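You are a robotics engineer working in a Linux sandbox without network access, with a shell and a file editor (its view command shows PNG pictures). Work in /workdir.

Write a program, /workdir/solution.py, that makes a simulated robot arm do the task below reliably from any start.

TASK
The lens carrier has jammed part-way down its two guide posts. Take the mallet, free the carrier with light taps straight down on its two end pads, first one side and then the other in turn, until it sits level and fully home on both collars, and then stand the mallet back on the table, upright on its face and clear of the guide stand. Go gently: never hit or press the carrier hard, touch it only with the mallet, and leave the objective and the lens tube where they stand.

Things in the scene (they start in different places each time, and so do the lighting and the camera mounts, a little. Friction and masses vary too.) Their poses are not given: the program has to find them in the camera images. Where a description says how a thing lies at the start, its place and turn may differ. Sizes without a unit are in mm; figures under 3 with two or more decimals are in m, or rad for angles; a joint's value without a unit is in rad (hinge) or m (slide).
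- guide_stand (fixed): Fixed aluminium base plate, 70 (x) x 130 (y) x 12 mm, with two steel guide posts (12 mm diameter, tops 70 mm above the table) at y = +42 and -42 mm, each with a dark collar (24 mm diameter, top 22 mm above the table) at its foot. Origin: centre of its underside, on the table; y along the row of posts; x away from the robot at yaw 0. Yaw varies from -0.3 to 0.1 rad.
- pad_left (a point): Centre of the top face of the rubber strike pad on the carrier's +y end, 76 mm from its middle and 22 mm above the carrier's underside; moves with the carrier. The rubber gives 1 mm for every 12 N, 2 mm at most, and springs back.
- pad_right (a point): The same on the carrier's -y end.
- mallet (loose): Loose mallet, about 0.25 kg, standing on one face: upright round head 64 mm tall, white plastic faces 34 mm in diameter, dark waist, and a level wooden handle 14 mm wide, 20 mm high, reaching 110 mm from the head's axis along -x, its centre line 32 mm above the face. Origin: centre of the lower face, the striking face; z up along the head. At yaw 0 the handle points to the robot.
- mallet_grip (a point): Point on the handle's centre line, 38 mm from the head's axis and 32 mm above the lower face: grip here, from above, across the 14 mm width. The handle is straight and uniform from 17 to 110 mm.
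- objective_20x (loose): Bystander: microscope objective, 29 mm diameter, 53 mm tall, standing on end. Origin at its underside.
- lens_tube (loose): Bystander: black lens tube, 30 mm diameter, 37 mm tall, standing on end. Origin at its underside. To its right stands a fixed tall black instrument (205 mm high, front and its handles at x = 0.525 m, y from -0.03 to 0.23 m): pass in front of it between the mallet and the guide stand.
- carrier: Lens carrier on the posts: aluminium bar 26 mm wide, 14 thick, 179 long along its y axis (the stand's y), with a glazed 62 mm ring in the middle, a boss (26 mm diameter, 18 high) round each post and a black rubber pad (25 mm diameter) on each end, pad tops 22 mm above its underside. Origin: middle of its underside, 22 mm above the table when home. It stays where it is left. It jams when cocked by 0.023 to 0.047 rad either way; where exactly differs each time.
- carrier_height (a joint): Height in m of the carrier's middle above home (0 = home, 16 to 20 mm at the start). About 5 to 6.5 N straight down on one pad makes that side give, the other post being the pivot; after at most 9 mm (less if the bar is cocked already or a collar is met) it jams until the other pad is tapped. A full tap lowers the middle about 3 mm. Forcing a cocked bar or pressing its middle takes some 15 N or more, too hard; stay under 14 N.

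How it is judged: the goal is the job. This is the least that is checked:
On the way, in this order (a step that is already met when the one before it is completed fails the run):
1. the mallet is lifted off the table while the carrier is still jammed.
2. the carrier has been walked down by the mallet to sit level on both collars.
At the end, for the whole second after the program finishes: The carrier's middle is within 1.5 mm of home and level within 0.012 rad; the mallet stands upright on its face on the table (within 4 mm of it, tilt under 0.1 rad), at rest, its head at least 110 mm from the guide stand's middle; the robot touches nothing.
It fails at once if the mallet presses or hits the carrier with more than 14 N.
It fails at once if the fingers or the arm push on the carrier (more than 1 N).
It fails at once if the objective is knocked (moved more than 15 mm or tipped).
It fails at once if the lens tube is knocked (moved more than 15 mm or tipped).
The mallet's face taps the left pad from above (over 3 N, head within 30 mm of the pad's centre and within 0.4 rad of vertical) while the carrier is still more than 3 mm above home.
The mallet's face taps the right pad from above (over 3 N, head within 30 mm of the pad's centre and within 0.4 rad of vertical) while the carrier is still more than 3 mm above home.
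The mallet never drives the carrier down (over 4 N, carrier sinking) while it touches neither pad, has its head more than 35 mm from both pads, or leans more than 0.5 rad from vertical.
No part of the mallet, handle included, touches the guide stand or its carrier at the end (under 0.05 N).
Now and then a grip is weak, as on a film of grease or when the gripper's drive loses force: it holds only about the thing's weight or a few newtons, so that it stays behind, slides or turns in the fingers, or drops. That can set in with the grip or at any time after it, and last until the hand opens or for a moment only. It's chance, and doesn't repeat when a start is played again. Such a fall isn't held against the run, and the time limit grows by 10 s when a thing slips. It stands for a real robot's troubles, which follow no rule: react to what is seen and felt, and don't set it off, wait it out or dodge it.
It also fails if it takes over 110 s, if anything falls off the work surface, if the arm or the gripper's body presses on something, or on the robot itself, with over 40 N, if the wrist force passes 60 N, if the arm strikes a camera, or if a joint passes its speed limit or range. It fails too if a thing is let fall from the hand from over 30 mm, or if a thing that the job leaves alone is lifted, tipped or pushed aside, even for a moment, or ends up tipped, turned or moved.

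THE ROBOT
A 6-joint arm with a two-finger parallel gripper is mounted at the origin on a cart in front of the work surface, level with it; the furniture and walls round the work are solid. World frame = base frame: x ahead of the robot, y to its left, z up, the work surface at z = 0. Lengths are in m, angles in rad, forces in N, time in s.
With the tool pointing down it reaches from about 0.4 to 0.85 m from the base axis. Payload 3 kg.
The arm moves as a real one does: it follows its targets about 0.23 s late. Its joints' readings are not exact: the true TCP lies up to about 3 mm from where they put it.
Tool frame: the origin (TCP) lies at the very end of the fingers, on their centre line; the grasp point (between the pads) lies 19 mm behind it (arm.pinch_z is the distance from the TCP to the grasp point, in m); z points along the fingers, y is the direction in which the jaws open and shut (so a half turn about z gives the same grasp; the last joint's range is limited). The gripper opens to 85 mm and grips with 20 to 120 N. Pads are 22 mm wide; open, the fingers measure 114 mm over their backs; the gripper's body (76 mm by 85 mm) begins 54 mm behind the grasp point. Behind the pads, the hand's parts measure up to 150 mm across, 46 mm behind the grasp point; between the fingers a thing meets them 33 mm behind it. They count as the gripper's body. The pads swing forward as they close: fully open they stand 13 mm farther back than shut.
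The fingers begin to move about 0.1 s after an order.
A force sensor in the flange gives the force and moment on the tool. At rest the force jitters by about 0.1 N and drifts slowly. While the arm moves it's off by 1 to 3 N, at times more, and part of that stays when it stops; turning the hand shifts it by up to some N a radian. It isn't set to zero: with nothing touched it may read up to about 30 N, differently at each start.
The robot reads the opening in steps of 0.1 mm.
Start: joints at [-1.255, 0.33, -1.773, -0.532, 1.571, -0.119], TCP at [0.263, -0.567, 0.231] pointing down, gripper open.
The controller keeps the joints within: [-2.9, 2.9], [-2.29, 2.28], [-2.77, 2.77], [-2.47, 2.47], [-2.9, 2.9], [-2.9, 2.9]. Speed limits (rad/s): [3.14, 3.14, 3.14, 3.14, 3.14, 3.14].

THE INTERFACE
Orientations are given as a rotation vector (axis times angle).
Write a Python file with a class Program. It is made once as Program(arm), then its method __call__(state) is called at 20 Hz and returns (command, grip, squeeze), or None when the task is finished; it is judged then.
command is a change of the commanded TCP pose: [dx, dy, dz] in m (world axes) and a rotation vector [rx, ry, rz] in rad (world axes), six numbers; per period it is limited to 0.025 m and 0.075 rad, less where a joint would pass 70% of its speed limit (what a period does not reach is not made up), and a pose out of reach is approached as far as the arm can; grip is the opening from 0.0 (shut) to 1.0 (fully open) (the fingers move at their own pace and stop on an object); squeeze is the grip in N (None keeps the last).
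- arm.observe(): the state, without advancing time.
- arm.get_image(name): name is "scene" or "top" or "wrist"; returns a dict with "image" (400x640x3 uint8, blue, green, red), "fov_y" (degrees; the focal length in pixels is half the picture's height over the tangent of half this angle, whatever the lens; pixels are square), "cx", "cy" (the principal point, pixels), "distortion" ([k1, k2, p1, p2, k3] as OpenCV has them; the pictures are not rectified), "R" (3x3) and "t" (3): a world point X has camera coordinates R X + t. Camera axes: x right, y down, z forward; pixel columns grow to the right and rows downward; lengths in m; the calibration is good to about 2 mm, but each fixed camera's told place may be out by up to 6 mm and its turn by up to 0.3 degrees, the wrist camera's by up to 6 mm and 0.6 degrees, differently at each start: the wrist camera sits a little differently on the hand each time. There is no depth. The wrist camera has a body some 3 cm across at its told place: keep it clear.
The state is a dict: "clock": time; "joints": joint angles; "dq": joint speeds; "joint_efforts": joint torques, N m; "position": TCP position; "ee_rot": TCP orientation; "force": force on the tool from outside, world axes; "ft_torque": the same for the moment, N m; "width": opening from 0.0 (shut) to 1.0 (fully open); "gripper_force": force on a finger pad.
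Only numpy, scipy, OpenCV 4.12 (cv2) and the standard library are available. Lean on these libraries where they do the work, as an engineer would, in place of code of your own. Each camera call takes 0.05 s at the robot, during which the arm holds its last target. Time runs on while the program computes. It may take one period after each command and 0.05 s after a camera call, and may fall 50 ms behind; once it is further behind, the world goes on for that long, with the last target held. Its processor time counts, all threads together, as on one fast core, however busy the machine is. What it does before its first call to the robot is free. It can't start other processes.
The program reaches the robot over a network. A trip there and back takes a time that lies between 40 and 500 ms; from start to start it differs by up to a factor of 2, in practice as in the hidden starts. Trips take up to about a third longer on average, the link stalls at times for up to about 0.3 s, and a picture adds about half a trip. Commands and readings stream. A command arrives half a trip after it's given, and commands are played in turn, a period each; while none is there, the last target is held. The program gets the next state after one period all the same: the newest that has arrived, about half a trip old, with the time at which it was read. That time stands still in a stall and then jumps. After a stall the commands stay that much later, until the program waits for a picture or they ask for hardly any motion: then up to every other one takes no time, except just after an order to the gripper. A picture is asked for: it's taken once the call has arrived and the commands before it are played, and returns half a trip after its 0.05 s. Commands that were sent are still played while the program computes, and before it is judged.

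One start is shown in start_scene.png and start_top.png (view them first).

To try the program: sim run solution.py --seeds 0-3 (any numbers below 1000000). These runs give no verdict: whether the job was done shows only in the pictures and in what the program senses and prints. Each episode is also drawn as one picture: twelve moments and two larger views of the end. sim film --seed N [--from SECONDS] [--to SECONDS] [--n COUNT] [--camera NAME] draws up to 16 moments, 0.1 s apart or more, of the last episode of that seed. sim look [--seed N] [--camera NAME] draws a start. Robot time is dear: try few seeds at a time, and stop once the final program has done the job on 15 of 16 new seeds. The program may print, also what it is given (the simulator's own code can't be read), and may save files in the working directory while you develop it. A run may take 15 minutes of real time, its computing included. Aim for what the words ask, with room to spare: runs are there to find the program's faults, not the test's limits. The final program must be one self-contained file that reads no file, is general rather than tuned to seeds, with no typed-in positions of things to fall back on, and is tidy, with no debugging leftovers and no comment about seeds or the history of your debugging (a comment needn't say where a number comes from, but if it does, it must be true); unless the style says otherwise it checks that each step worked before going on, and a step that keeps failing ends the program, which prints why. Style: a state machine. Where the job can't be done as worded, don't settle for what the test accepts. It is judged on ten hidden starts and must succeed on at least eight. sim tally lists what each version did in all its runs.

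View /workdir/start_scene.png

View /workdir/start_top.png

```bash
cd /workdir; ls -la; sim --help; sim run --help; sim look --help; sim film --help; nproc; python3 -V
```

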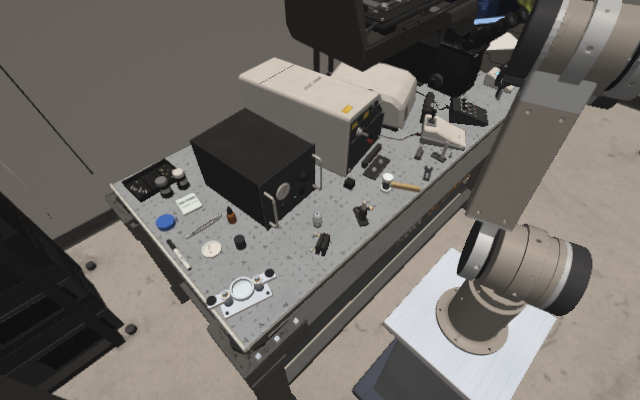

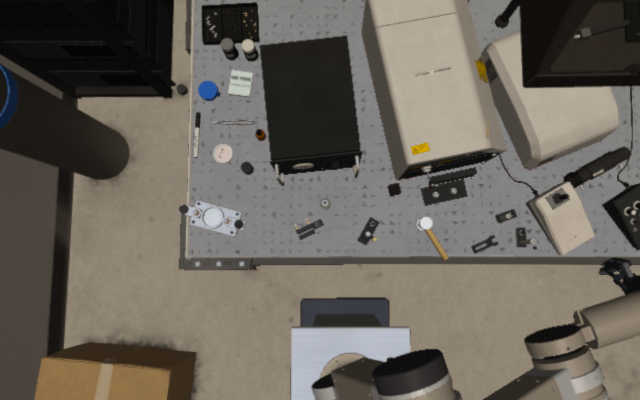

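```text
total 648
drwxr-xr-x  3 agent agent   4096 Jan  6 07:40 .
drwxr-xr-x 23 root  root    4096 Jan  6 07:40 ..
drwxr-xr-x  2 agent agent   4096 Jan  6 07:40 pics
-rw-r--r--  1 agent agent 322657 Jan  1  1970 start_scene.png
-rw-r--r--  1 agent agent 324784 Jan  1  1970 start_top.png
usage: sim [-h] {run,look,film,tally} ...

positional arguments:
  {run,look,film,tally}

options:
  -h, --help            show this help message and exit
usage: sim run [-h] [--seeds SEEDS] [--film] program

positional arguments:
  program

options:
  -h, --help     show this help message and exit
  --seeds SEEDS
  --film
usage: sim look [-h] [--seed SEED] [--camera CAMERA]

options:
  -h, --help       show this help message and exit
  --seed SEED
  --camera CAMERA
usage: sim film [-h] [--seed SEED] [--from START] [--to STOP] [--n N]
                [--camera CAMERA]

options:
  -h, --help       show this help message and exit
  --seed SEED
  --from START
  --to STOP
  --n N
  --camera CAMERA
4
Python 3.13.15
```

```bash
cd /workdir; for s in 1 2 3; do sim look --seed $s --camera top; done; sim look --seed 1 --camera wrist; sim look --seed 1; ls -la pics; python3 -c "import cv2,scipy,numpy;print(cv2.__version__,scipy.__version__,numpy.__version__)"; pip list 2>/dev/null
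```

```text
picture: /workdir/pics/look_1.png
picture: /workdir/pics/look_2.png
picture: /workdir/pics/look_3.png
picture: /workdir/pics/look_4.png
picture: /workdir/pics/look_5.png
total 1640
drwxr-xr-x 2 agent agent   4096 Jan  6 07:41 .
drwxr-xr-x 3 agent agent   4096 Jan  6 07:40 ..
-rw-r--r-- 1 agent agent 324539 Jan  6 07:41 look_1.png
-rw-r--r-- 1 agent agent 329383 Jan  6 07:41 look_2.png
-rw-r--r-- 1 agent agent 325538 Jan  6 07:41 look_3.png
-rw-r--r-- 1 agent agent 352258 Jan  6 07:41 look_4.png
-rw-r--r-- 1 agent agent 324513 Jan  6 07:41 look_5.png
4.12.0 1.16.1 2.3.5
```

```bash
cd /workdir; python3 -c "
import cv2,numpy as np
im=[cv2.imread(f'pics/look_{i}.png') for i in range(1,6)]
print([i.shape for i in im])
cv2.imwrite('m.png',np.vstack([cv2.resize(i[130:290,150:550],None,fx=3,fy=3,interpolation=cv2.INTER_CUBIC) for i in im[:3]]))"
```

View /workdir/m.png

View /workdir/pics/look_4.png

```text
[(400, 640, 3), (400, 640, 3), (400, 640, 3), (400, 640, 3), (400, 640, 3)]
```

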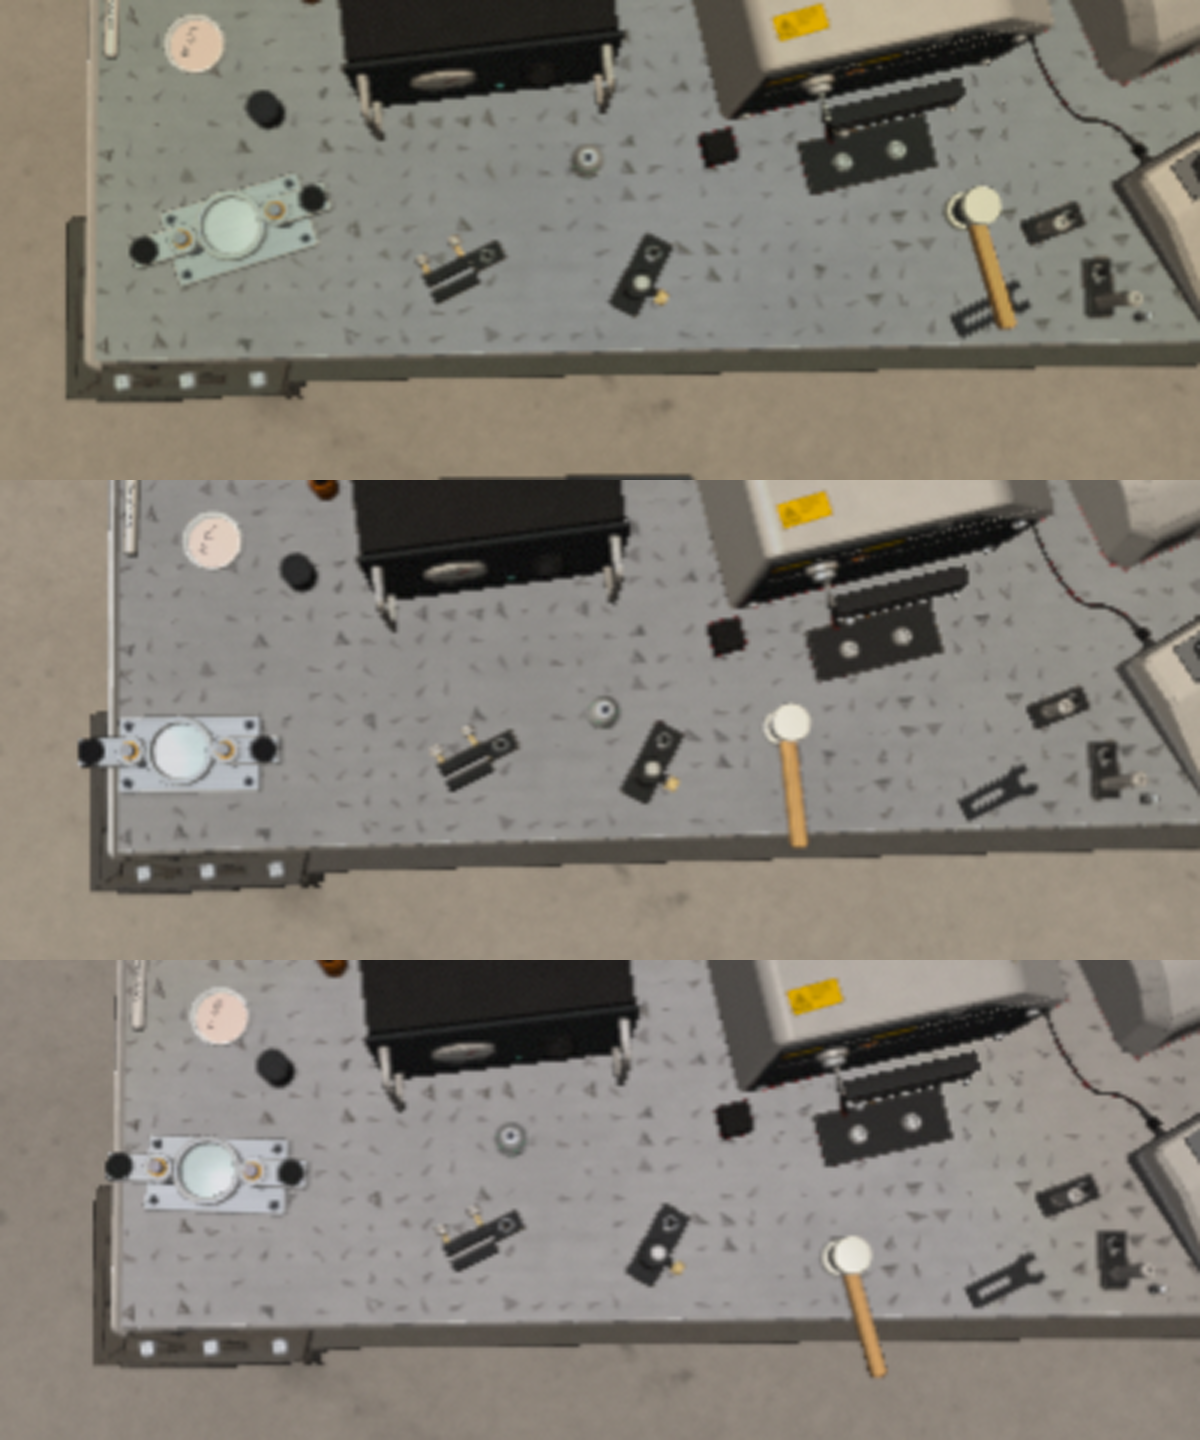

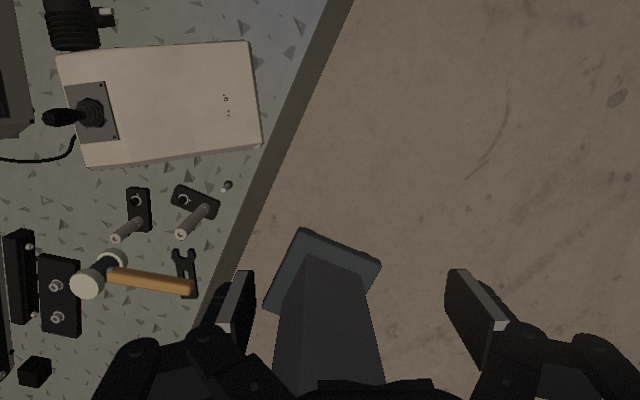

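```bash
cd /workdir; mkdir -p d; cat > probe0.py <<'E'
import numpy as np, pickle, time, os
class Program:
    def __init__(s,arm):
        s.arm=arm; s.n=0
        print([a for a in dir(arm) if not a.startswith('_')], arm.pinch_z)
    def __call__(s,st):
        print(st)
        d={n:s.arm.get_image(n) for n in('top','scene','wrist')}
        for n in d: print(n,{k:v for k,v in d[n].items() if k!='image'})
        d['st']=st
        print(s.arm.observe()['clock'])
        pickle.dump(d,open(f'/workdir/d/p0_{len(os.listdir("/workdir/d"))}.pkl','wb'))
        return None
E
sim run probe0.py --seeds 1; ls d
```

```text
seed 1: ran (1.98 s)
  peaks (forces smoothed over 0.04 s; joint_speed as a share of its limit): {'wrist_N': 0.02, 'joint_speed': 0.0}
  printed:
    ['PlanningError', 'get_image', 'observe', 'pinch_z'] 0.0187
    {'clock': 0.0, 'joints': array([-1.25501587,  0.33038853, -1.77327953, -0.53167697,  1.57080135,
           -0.11899586]), 'dq': array([-0.00055604,  0.00053607, -0.00216673,  0.0003296 ,  0.00328222,
            0.00211333]), 'joint_efforts': array([ 1.40750371e-02, -4.93349782e+01,  2.29816460e+01, -5.65042907e+00,
            1.50817596e-02,  1.22513091e-02]), 'position': array([ 0.26317481, -0.56662703,  0.23072853]), 'ee_rot': array([-2.64763601e+00,  1.68962746e+00,  1.44563835e-03]), 'force': array([ 0.96543152, -7.74634763, -3.30754075]), 'ft_torque': array([0.02898791, 0.01225453, 0.00236668]), 'gripper_force': 0.0, 'width': 0.9998126463700234}
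    top {'fov_y': 43.280206779602246, 'cx': 324.9276050764123, 'cy': 198.60832989860216, 'distortion': array([0.03815044, 0.        , 0.        , 0.        , 0.        ]), 'R': array([[-0.01923429, -0.9998037 ,  0.00475533],
           [-0.99522307,  0.01869041, -0.09582125],
           [ 0.09571356, -0.00657567, -0.9953872 ]]), 't': array([0.06788077, 0.46416754, 1.33062009])}
    scene {'fov_y': 61.131191939138475, 'cx': 320.7090135960623, 'cy': 202.96977047342207, 'distortion': array([0.02481066, 0.        , 0.        , 0.        , 0.        ]), 'R': array([[-0.711841  , -0.70232583, -0.00456357],
           [-0.53551583,  0.54695224, -0.64347964],
           [ 0.45442842, -0.45561132, -0.76544963]]), 't': array([0.41370328, 0.26753915, 0.829454  ])}
    wrist {'fov_y': 61.835777682689205, 'cx': 314.9081073395878, 'cy': 198.78270483569028, 'distortion': array([-0.04016375,  0.        ,  0.        ,  0.        ,  0.        ]), 'R': array([[-0.90645858, -0.42229235, -0.00142059],
           [-0.40027099,  0.85810741,  0.32161283],
           [-0.13459562,  0.29209733, -0.9468702 ]]), 't': array([0.01956189, 0.54951794, 0.58047067])}
    0.6333
1 run
p0_0.pkl
```

```bash
cd /workdir; cat > u.py <<'E'
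import numpy as np, cv2, pickle
from scipy.spatial.transform import Rotation as Rot
def K(c):
    f=200/np.tan(np.radians(c['fov_y'])/2); return np.array([[f,0,c['cx']],[0,f,c['cy']],[0,0,1]])
def proj(c,P):
    return cv2.projectPoints(np.asarray(P,float).reshape(-1,3),cv2.Rodrigues(c['R'])[0],c['t'],K(c),c['distortion'])[0].reshape(-1,2)
def ortho(c,x0,x1,y0,y1,z,res):
    X,Y=np.meshgrid(np.arange(x1,x0,-res),np.arange(y1,y0,-res),indexing='ij')
    uv=proj(c,np.stack([X,Y,X*0+z],-1)).reshape(*X.shape,2).astype(np.float32)
    return cv2.remap(c['image'],uv[...,0],uv[...,1],cv2.INTER_CUBIC)
E
python3 -c "
from u import *
d=pickle.load(open('d/p0_0.pkl','rb'));st=d['st']
Rt=Rot.from_rotvec(st['ee_rot']).as_matrix();print(Rt)
for n in ('top','scene','wrist'):
  c=d[n];C=-c['R'].T@c['t'];print(n,C)
print(Rt.T@(C-st['position']),'\n',Rt.T@c['R'].T)
o=ortho(d['top'],0.25,0.8,-0.6,0.55,0,0.001)
for x in np.arange(.3,.8,.1):
  r=int((0.8-x)*1000);cv2.line(o,(0,r),(1150,r),(0,255,0),1);cv2.putText(o,'%.1f'%x,(0,r),0,.5,(0,255,255))
for y in np.arange(-.5,.55,.1):
  r=int((0.55-y)*1000);cv2.line(o,(r,0),(r,550),(0,255,0),1);cv2.putText(o,'%.1f'%y,(r,540),0,.5,(0,255,255))
cv2.imwrite('m.png',np.vstack([o,cv2.resize(d['scene']['image'][100:350,100:560],(1150,625),interpolation=cv2.INTER_CUBIC)]))
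"
```

View /workdir/m.png

```text
[[ 4.21207325e-01 -9.06964308e-01 -3.66269491e-04]
 [-9.06963606e-01 -4.21207459e-01  1.13724914e-03]
 [-1.18571982e-03 -1.46824569e-04 -9.99999286e-01]]
top [0.33589749 0.06794168 1.36863652]
scene [0.06083494 0.522132   0.80894922]
wrist [ 0.31581695 -0.63283851  0.37292614]
[ 0.08205605 -0.01987665 -0.14229209] 
 [[ 1.19847908e-03 -9.47250604e-01 -3.20491587e-01]
 [ 9.99998472e-01  1.54303639e-03 -8.21128892e-04]
 [ 1.27234502e-03 -3.20490113e-01  9.47251006e-01]]
```

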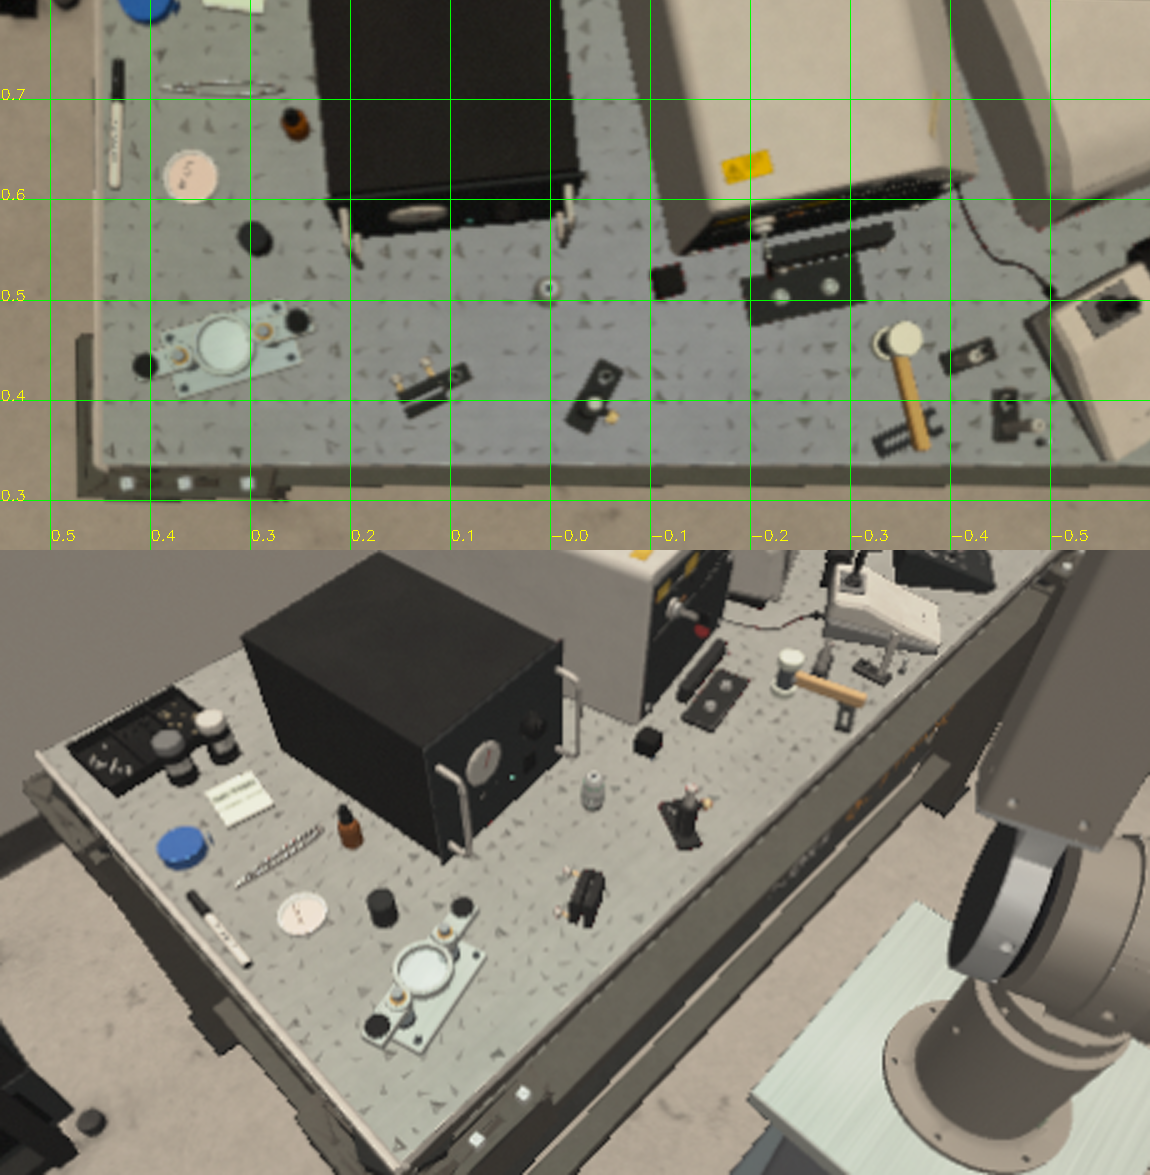

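```bash
cd /workdir; mkdir -p tops; for s in $(seq 4 27); do p=$(sim look --seed $s --camera top | cut -d' ' -f2); mv $p tops/$s.png; done; python3 -c "
import cv2,numpy as np
im=[cv2.resize(cv2.imread(f'tops/{i}.png')[140:285,160:540],None,fx=1.4,fy=1.4,interpolation=cv2.INTER_CUBIC) for i in range(4,28)]
cv2.imwrite('m.png',np.vstack([np.hstack(im[i:i+3]) for i in range(0,24,3)]))"
```

View /workdir/m.png

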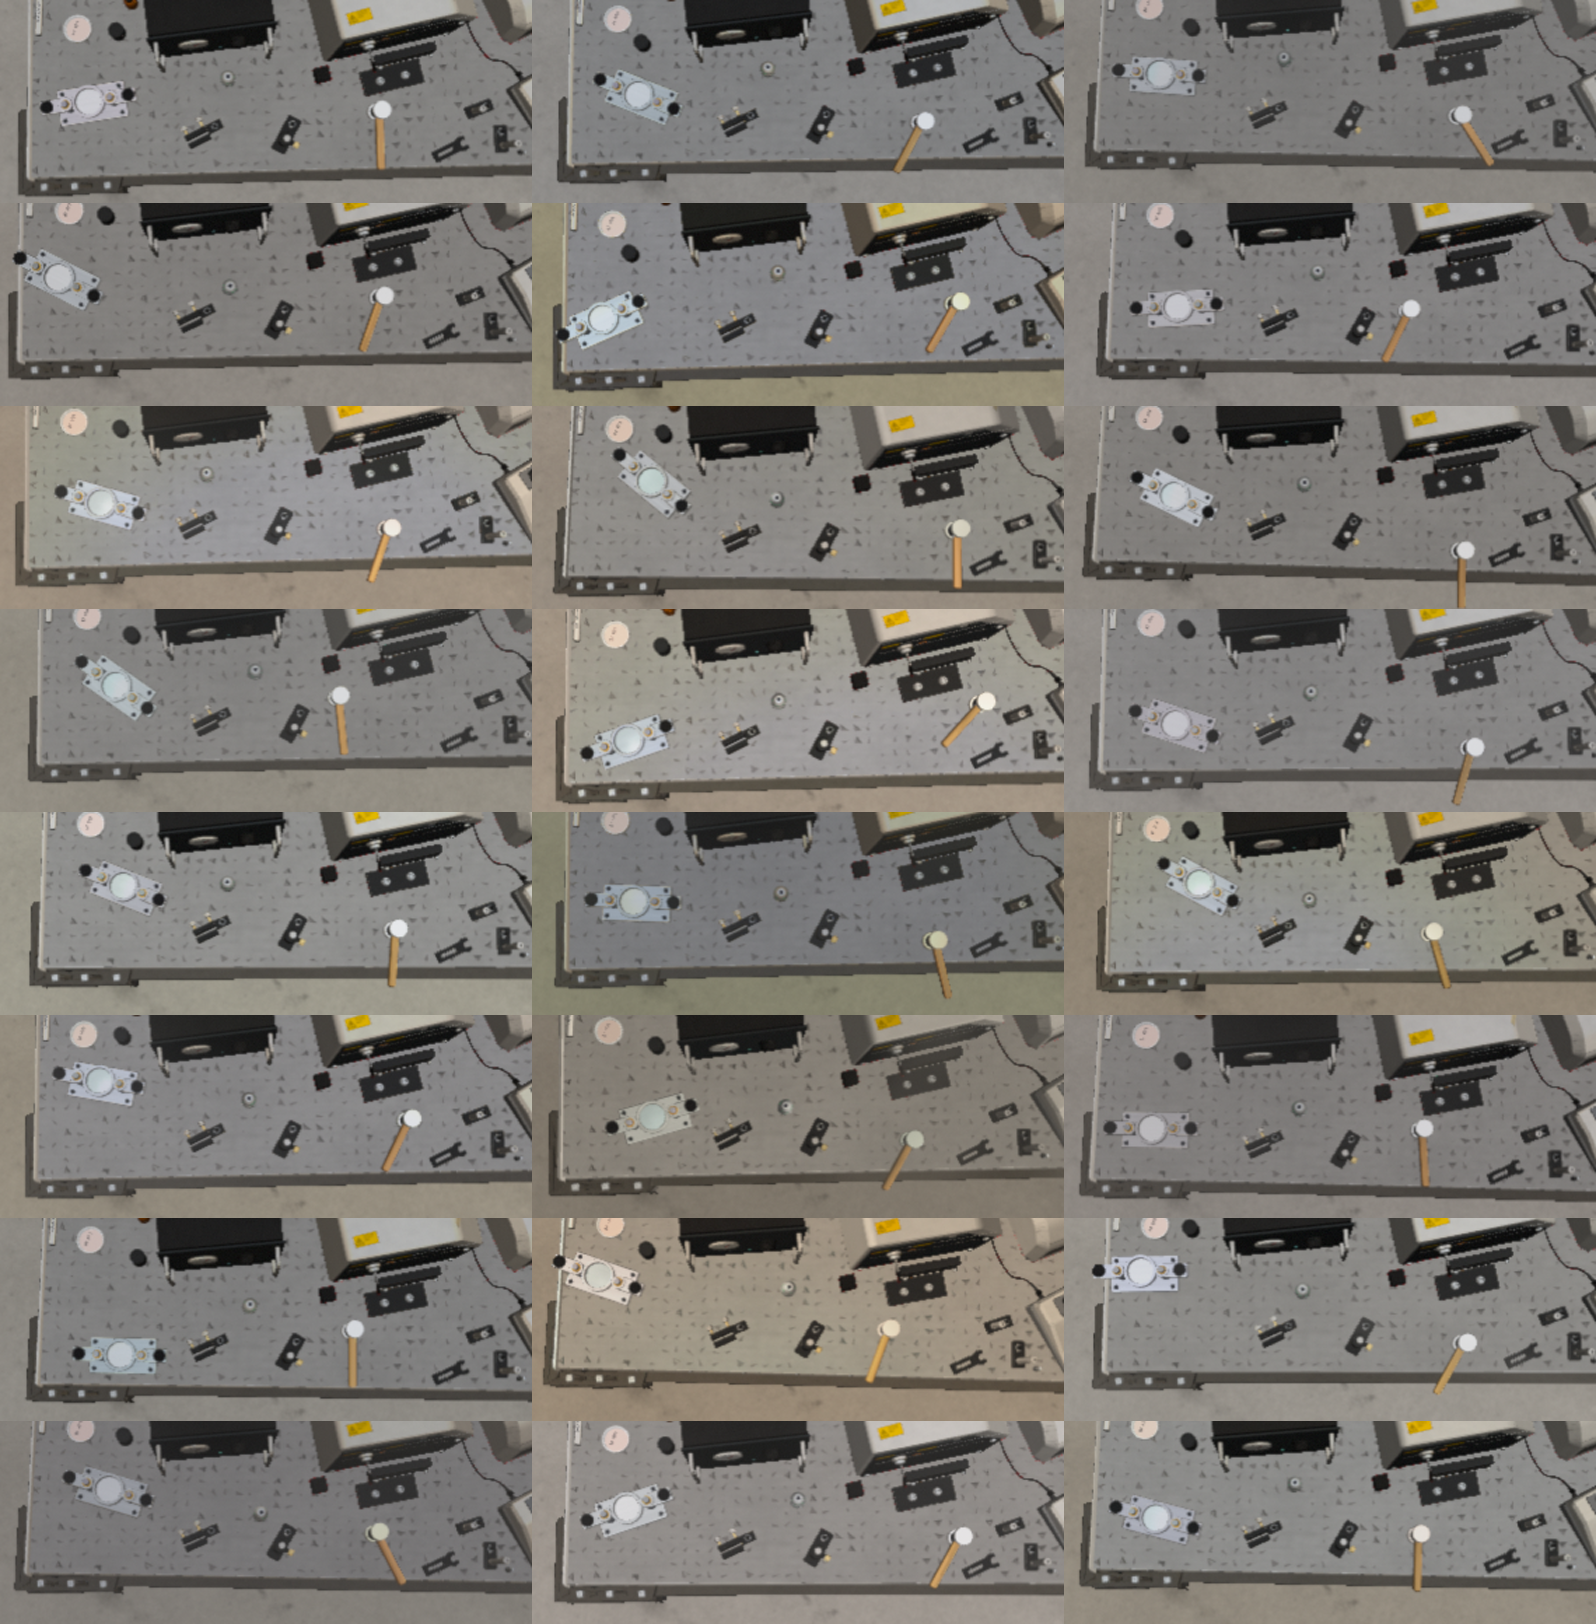

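```bash
cd /workdir; cat > vis0.py <<'E'
import numpy as np, cv2
from scipy.optimize import least_squares
from scipy.spatial.transform import Rotation as Rot

def heading(yaw):
    return np.array([np.cos(yaw), np.sin(yaw), 0.0]), np.array([-np.sin(yaw), np.cos(yaw), 0.0])

class View:
    def __init__(self, shot):
        self.bgr = shot["image"].astype(np.float32)
        self.grey = self.bgr.mean(axis=2)
        self.R, self.t = np.array(shot["R"]), np.array(shot["t"])
        self.f = self.grey.shape[0] / 2 / np.tan(np.radians(shot["fov_y"]) / 2)
        self.c = np.array([shot["cx"], shot["cy"]])
        self.dist=np.array(shot["distortion"],float)
    def project(self, pts):
        cam = pts @ self.R.T + self.t
        xy = cam[..., :2] / cam[..., 2:]
        r2 = (xy ** 2).sum(-1, keepdims=True)
        return self.c + self.f * xy * (1 + self.dist[0]*r2)
    def sample(self, img, pts):
        uv = self.project(pts).astype(np.float32)
        return cv2.remap(img, uv[..., 0], uv[..., 1], cv2.INTER_LINEAR, borderMode=cv2.BORDER_REPLICATE)

def grid(xr, yr, z, res):
    x, y = np.meshgrid(np.arange(*xr, res), np.arange(*yr, res), indexing="ij")
    return np.stack([x, y, np.full_like(x, z)], -1)

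def blobs(view, img, pts, res, radius, count):
    flat = view.sample(img, pts)
    n = int(np.ceil(1.6*radius / res))
    r = np.hypot(*np.mgrid[-n:n + 1, -n:n + 1]) * res
    inner, outer = r < 0.85*radius, (r > 1.15*radius) & (r < 1.6*radius)
    score = cv2.filter2D(flat, -1, (inner / inner.sum() - outer / outer.sum()).astype(np.float32))
    peak = (score == cv2.dilate(score, np.ones((n, n), np.uint8))) & (score > 0)
    order = np.argsort(-score[peak])[:count]
    return pts[peak][order], score[peak][order]

def find_mallet(view):
    res=0.002
    log=np.log(view.bgr+8)
    heads, sc = blobs(view, view.grey/np.median(view.grey), grid((0.3,0.62),(-0.6,0.5),0.064,res), res, 0.017, 25)
    wood = log[...,2]-log[...,0]
    yaws=np.arange(-np.pi,np.pi,0.03)
    ax=np.stack([np.cos(yaws),np.sin(yaws),0*yaws],-1)[:,None]; sd=ax[...,[1,0,2]]*[-1,1,0]
    s=np.linspace(0.03,0.1,15)[None,:,None]
    best=[]
    for h,c in zip(heads,sc):
        line=h-[0,0,0.024]-s*ax
        w=view.sample(wood,line)-np.maximum(view.sample(wood,line+0.017*sd),view.sample(wood,line-0.017*sd))
        w=np.sort(w,1)[:,:10].mean(1)
        k=w.argmax(); best.append((w[k]*c,h,yaws[k],w[k],c))
    best.sort(key=lambda b:-b[0])
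    return best[:2]

def find_stand(view):
    res=0.002
    log=np.log(view.grey+8)
    pads, sc = blobs(view, -log, grid((0.3,0.65),(-0.1,0.55),0.062,res), res, 0.0125, 25)
    best=[]
    a=np.linspace(0,2*np.pi,16,endpoint=False); ring=np.stack([np.cos(a),np.sin(a),0*a],-1)
    for l,sl in zip(pads,sc):
        for r,sr in zip(pads,sc):
            d=l-r
            if d[1]<=0 or abs(np.linalg.norm(d)-0.152)>0.008: continue
            mid=(l+r)/2
            bar=view.sample(log,(mid+np.linspace(-.36,.36,25)[:,None]*d)[None])
            lens=view.sample(log,(mid+0.018*ring)[None])
            ends=view.sample(log,np.array([[l,r]])).max()
            best.append((min(sl,sr)*max(min(np.percentile(bar,20),lens.min())-ends,0),l,r))
    best.sort(key=lambda b:-b[0])
    return best[:2]
E
python3 -c "
from vis0 import *
import pickle,time
np.set_printoptions(precision=3,suppress=True)
c=pickle.load(open('d/p0_0.pkl','rb'))['top']
for i in range(4,28):
  c['image']=cv2.imread(f'tops/{i}.png');t=time.time();v=View(c)
  m=find_mallet(v);s=find_stand(v);t=time.time()-t
  d=s[0][1]-s[0][2]
  print(i,m[0][1][:2],np.array([m[0][2],m[0][3],m[0][4],m[0][0],m[1][0]]),s[0][1][:2],s[0][2][:2],np.array([np.arctan2(-d[0],d[1])]+[q[0] for q in s]),'%.2f'%t)
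"
```

```text
4 [ 0.406 -0.22 ] [-0.082  0.627  0.655  0.411  0.195] [0.422 0.402] [0.444 0.252] [0.146 1.994 0.688] 0.05
5 [ 0.384 -0.24 ] [-0.592  0.566  0.672  0.38   0.149] [0.474 0.362] [0.416 0.226] [-0.403  1.992  0.6  ] 0.05
6 [ 0.398 -0.25 ] [0.488 0.532 0.602 0.32  0.195] [0.492 0.388] [0.478 0.24 ] [-0.094  0.883  0.513] 0.04
7 [ 0.438 -0.226] [-0.442  0.664  0.678  0.45   0.191] [0.52  0.452] [0.448 0.316] [-0.487  1.881  0.861] 0.05
8 [ 0.426 -0.306] [-0.622  0.705  0.613  0.432  0.269] [0.378 0.43 ] [0.436 0.292] [0.398 1.591 1.077] 0.04
9 [ 0.414 -0.154] [-0.502  0.644  0.657  0.423  0.315] [0.426 0.354] [0.43  0.206] [0.027 1.688 0.987] 0.05
10 [ 0.384 -0.236] [-0.412  0.547  0.553  0.302  0.257] [0.462 0.376] [0.42  0.234] [-0.288  0.922  0.512] 0.04
11 [ 0.382 -0.304] [-0.022  0.631  0.5    0.316  0.174] [0.53  0.326] [0.432 0.212] [-0.71   1.809  0.549] 0.04
12 [ 0.342 -0.252] [-0.112  0.543  0.682  0.37   0.29 ] [0.488 0.354] [0.422 0.222] [-0.464  2.103  1.   ] 0.04
13 [ 0.45  -0.142] [0.038 0.623 0.606 0.377 0.126] [0.522 0.338] [0.434 0.216] [-0.625  0.968  0.339] 0.04
14 [ 0.436 -0.354] [-0.802  0.694  0.603  0.419  0.156] [0.354 0.386] [0.4   0.242] [0.309 1.741 0.908] 0.04
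15 [ 0.354 -0.27 ] [-0.352  0.445  0.65   0.289  0.258] [0.432 0.356] [0.382 0.214] [-0.339  0.882  0.283] 0.04
16 [ 0.394 -0.25 ] [-0.172  0.604  0.628  0.379  0.321] [0.512 0.33 ] [0.456 0.194] [-0.391  1.702  0.817] 0.04
17 [ 0.372 -0.262] [0.128 0.495 0.552 0.273 0.166] [0.458 0.378] [0.45  0.228] [-0.053  0.821  0.317] 0.04
18 [ 0.388 -0.196] [0.248 0.576 0.533 0.307 0.291] [0.524 0.304] [0.452 0.176] [-0.512  1.75   0.976] 0.04
19 [ 0.416 -0.276] [-0.532  0.634  0.671  0.425  0.204] [0.514 0.38 ] [0.486 0.234] [-0.189  0.87   0.336] 0.05
20 [ 0.378 -0.22 ] [-0.532  0.448  0.465  0.208  0.04 ] [0.412 0.34 ] [0.45  0.196] [0.258 1.749 0.599] 0.04
21 [ 0.402 -0.178] [-0.022  0.613  0.69   0.424  0.281] [0.412 0.402] [0.408 0.254] [-0.027  0.675  0.362] 0.04
22 [ 0.404 -0.168] [-0.082  0.594  0.649  0.386  0.292] [0.37  0.342] [0.362 0.194] [-0.054  1.956  0.357] 0.04
23 [ 0.406 -0.176] [-0.382  0.619  0.446  0.276  0.218] [0.542 0.438] [0.49  0.298] [-0.356  1.842  0.848] 0.04
24 [ 0.378 -0.258] [-0.592  0.539  0.597  0.322  0.236] [0.524 0.424] [0.524 0.274] [-0.     1.083  0.336] 0.05
25 [ 0.404 -0.216] [0.368 0.543 0.572 0.311 0.24 ] [0.516 0.36 ] [0.472 0.218] [-0.3    0.884  0.342] 0.06
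26 [ 0.394 -0.31 ] [-0.592  0.604  0.62   0.375  0.227] [0.438 0.386] [0.482 0.244] [0.3   1.125 0.266] 0.05
27 [ 0.402 -0.172] [-0.112  0.568  0.603  0.342  0.211] [0.462 0.392] [0.42 0.25] [-0.288  1.645  0.948] 0.05
```

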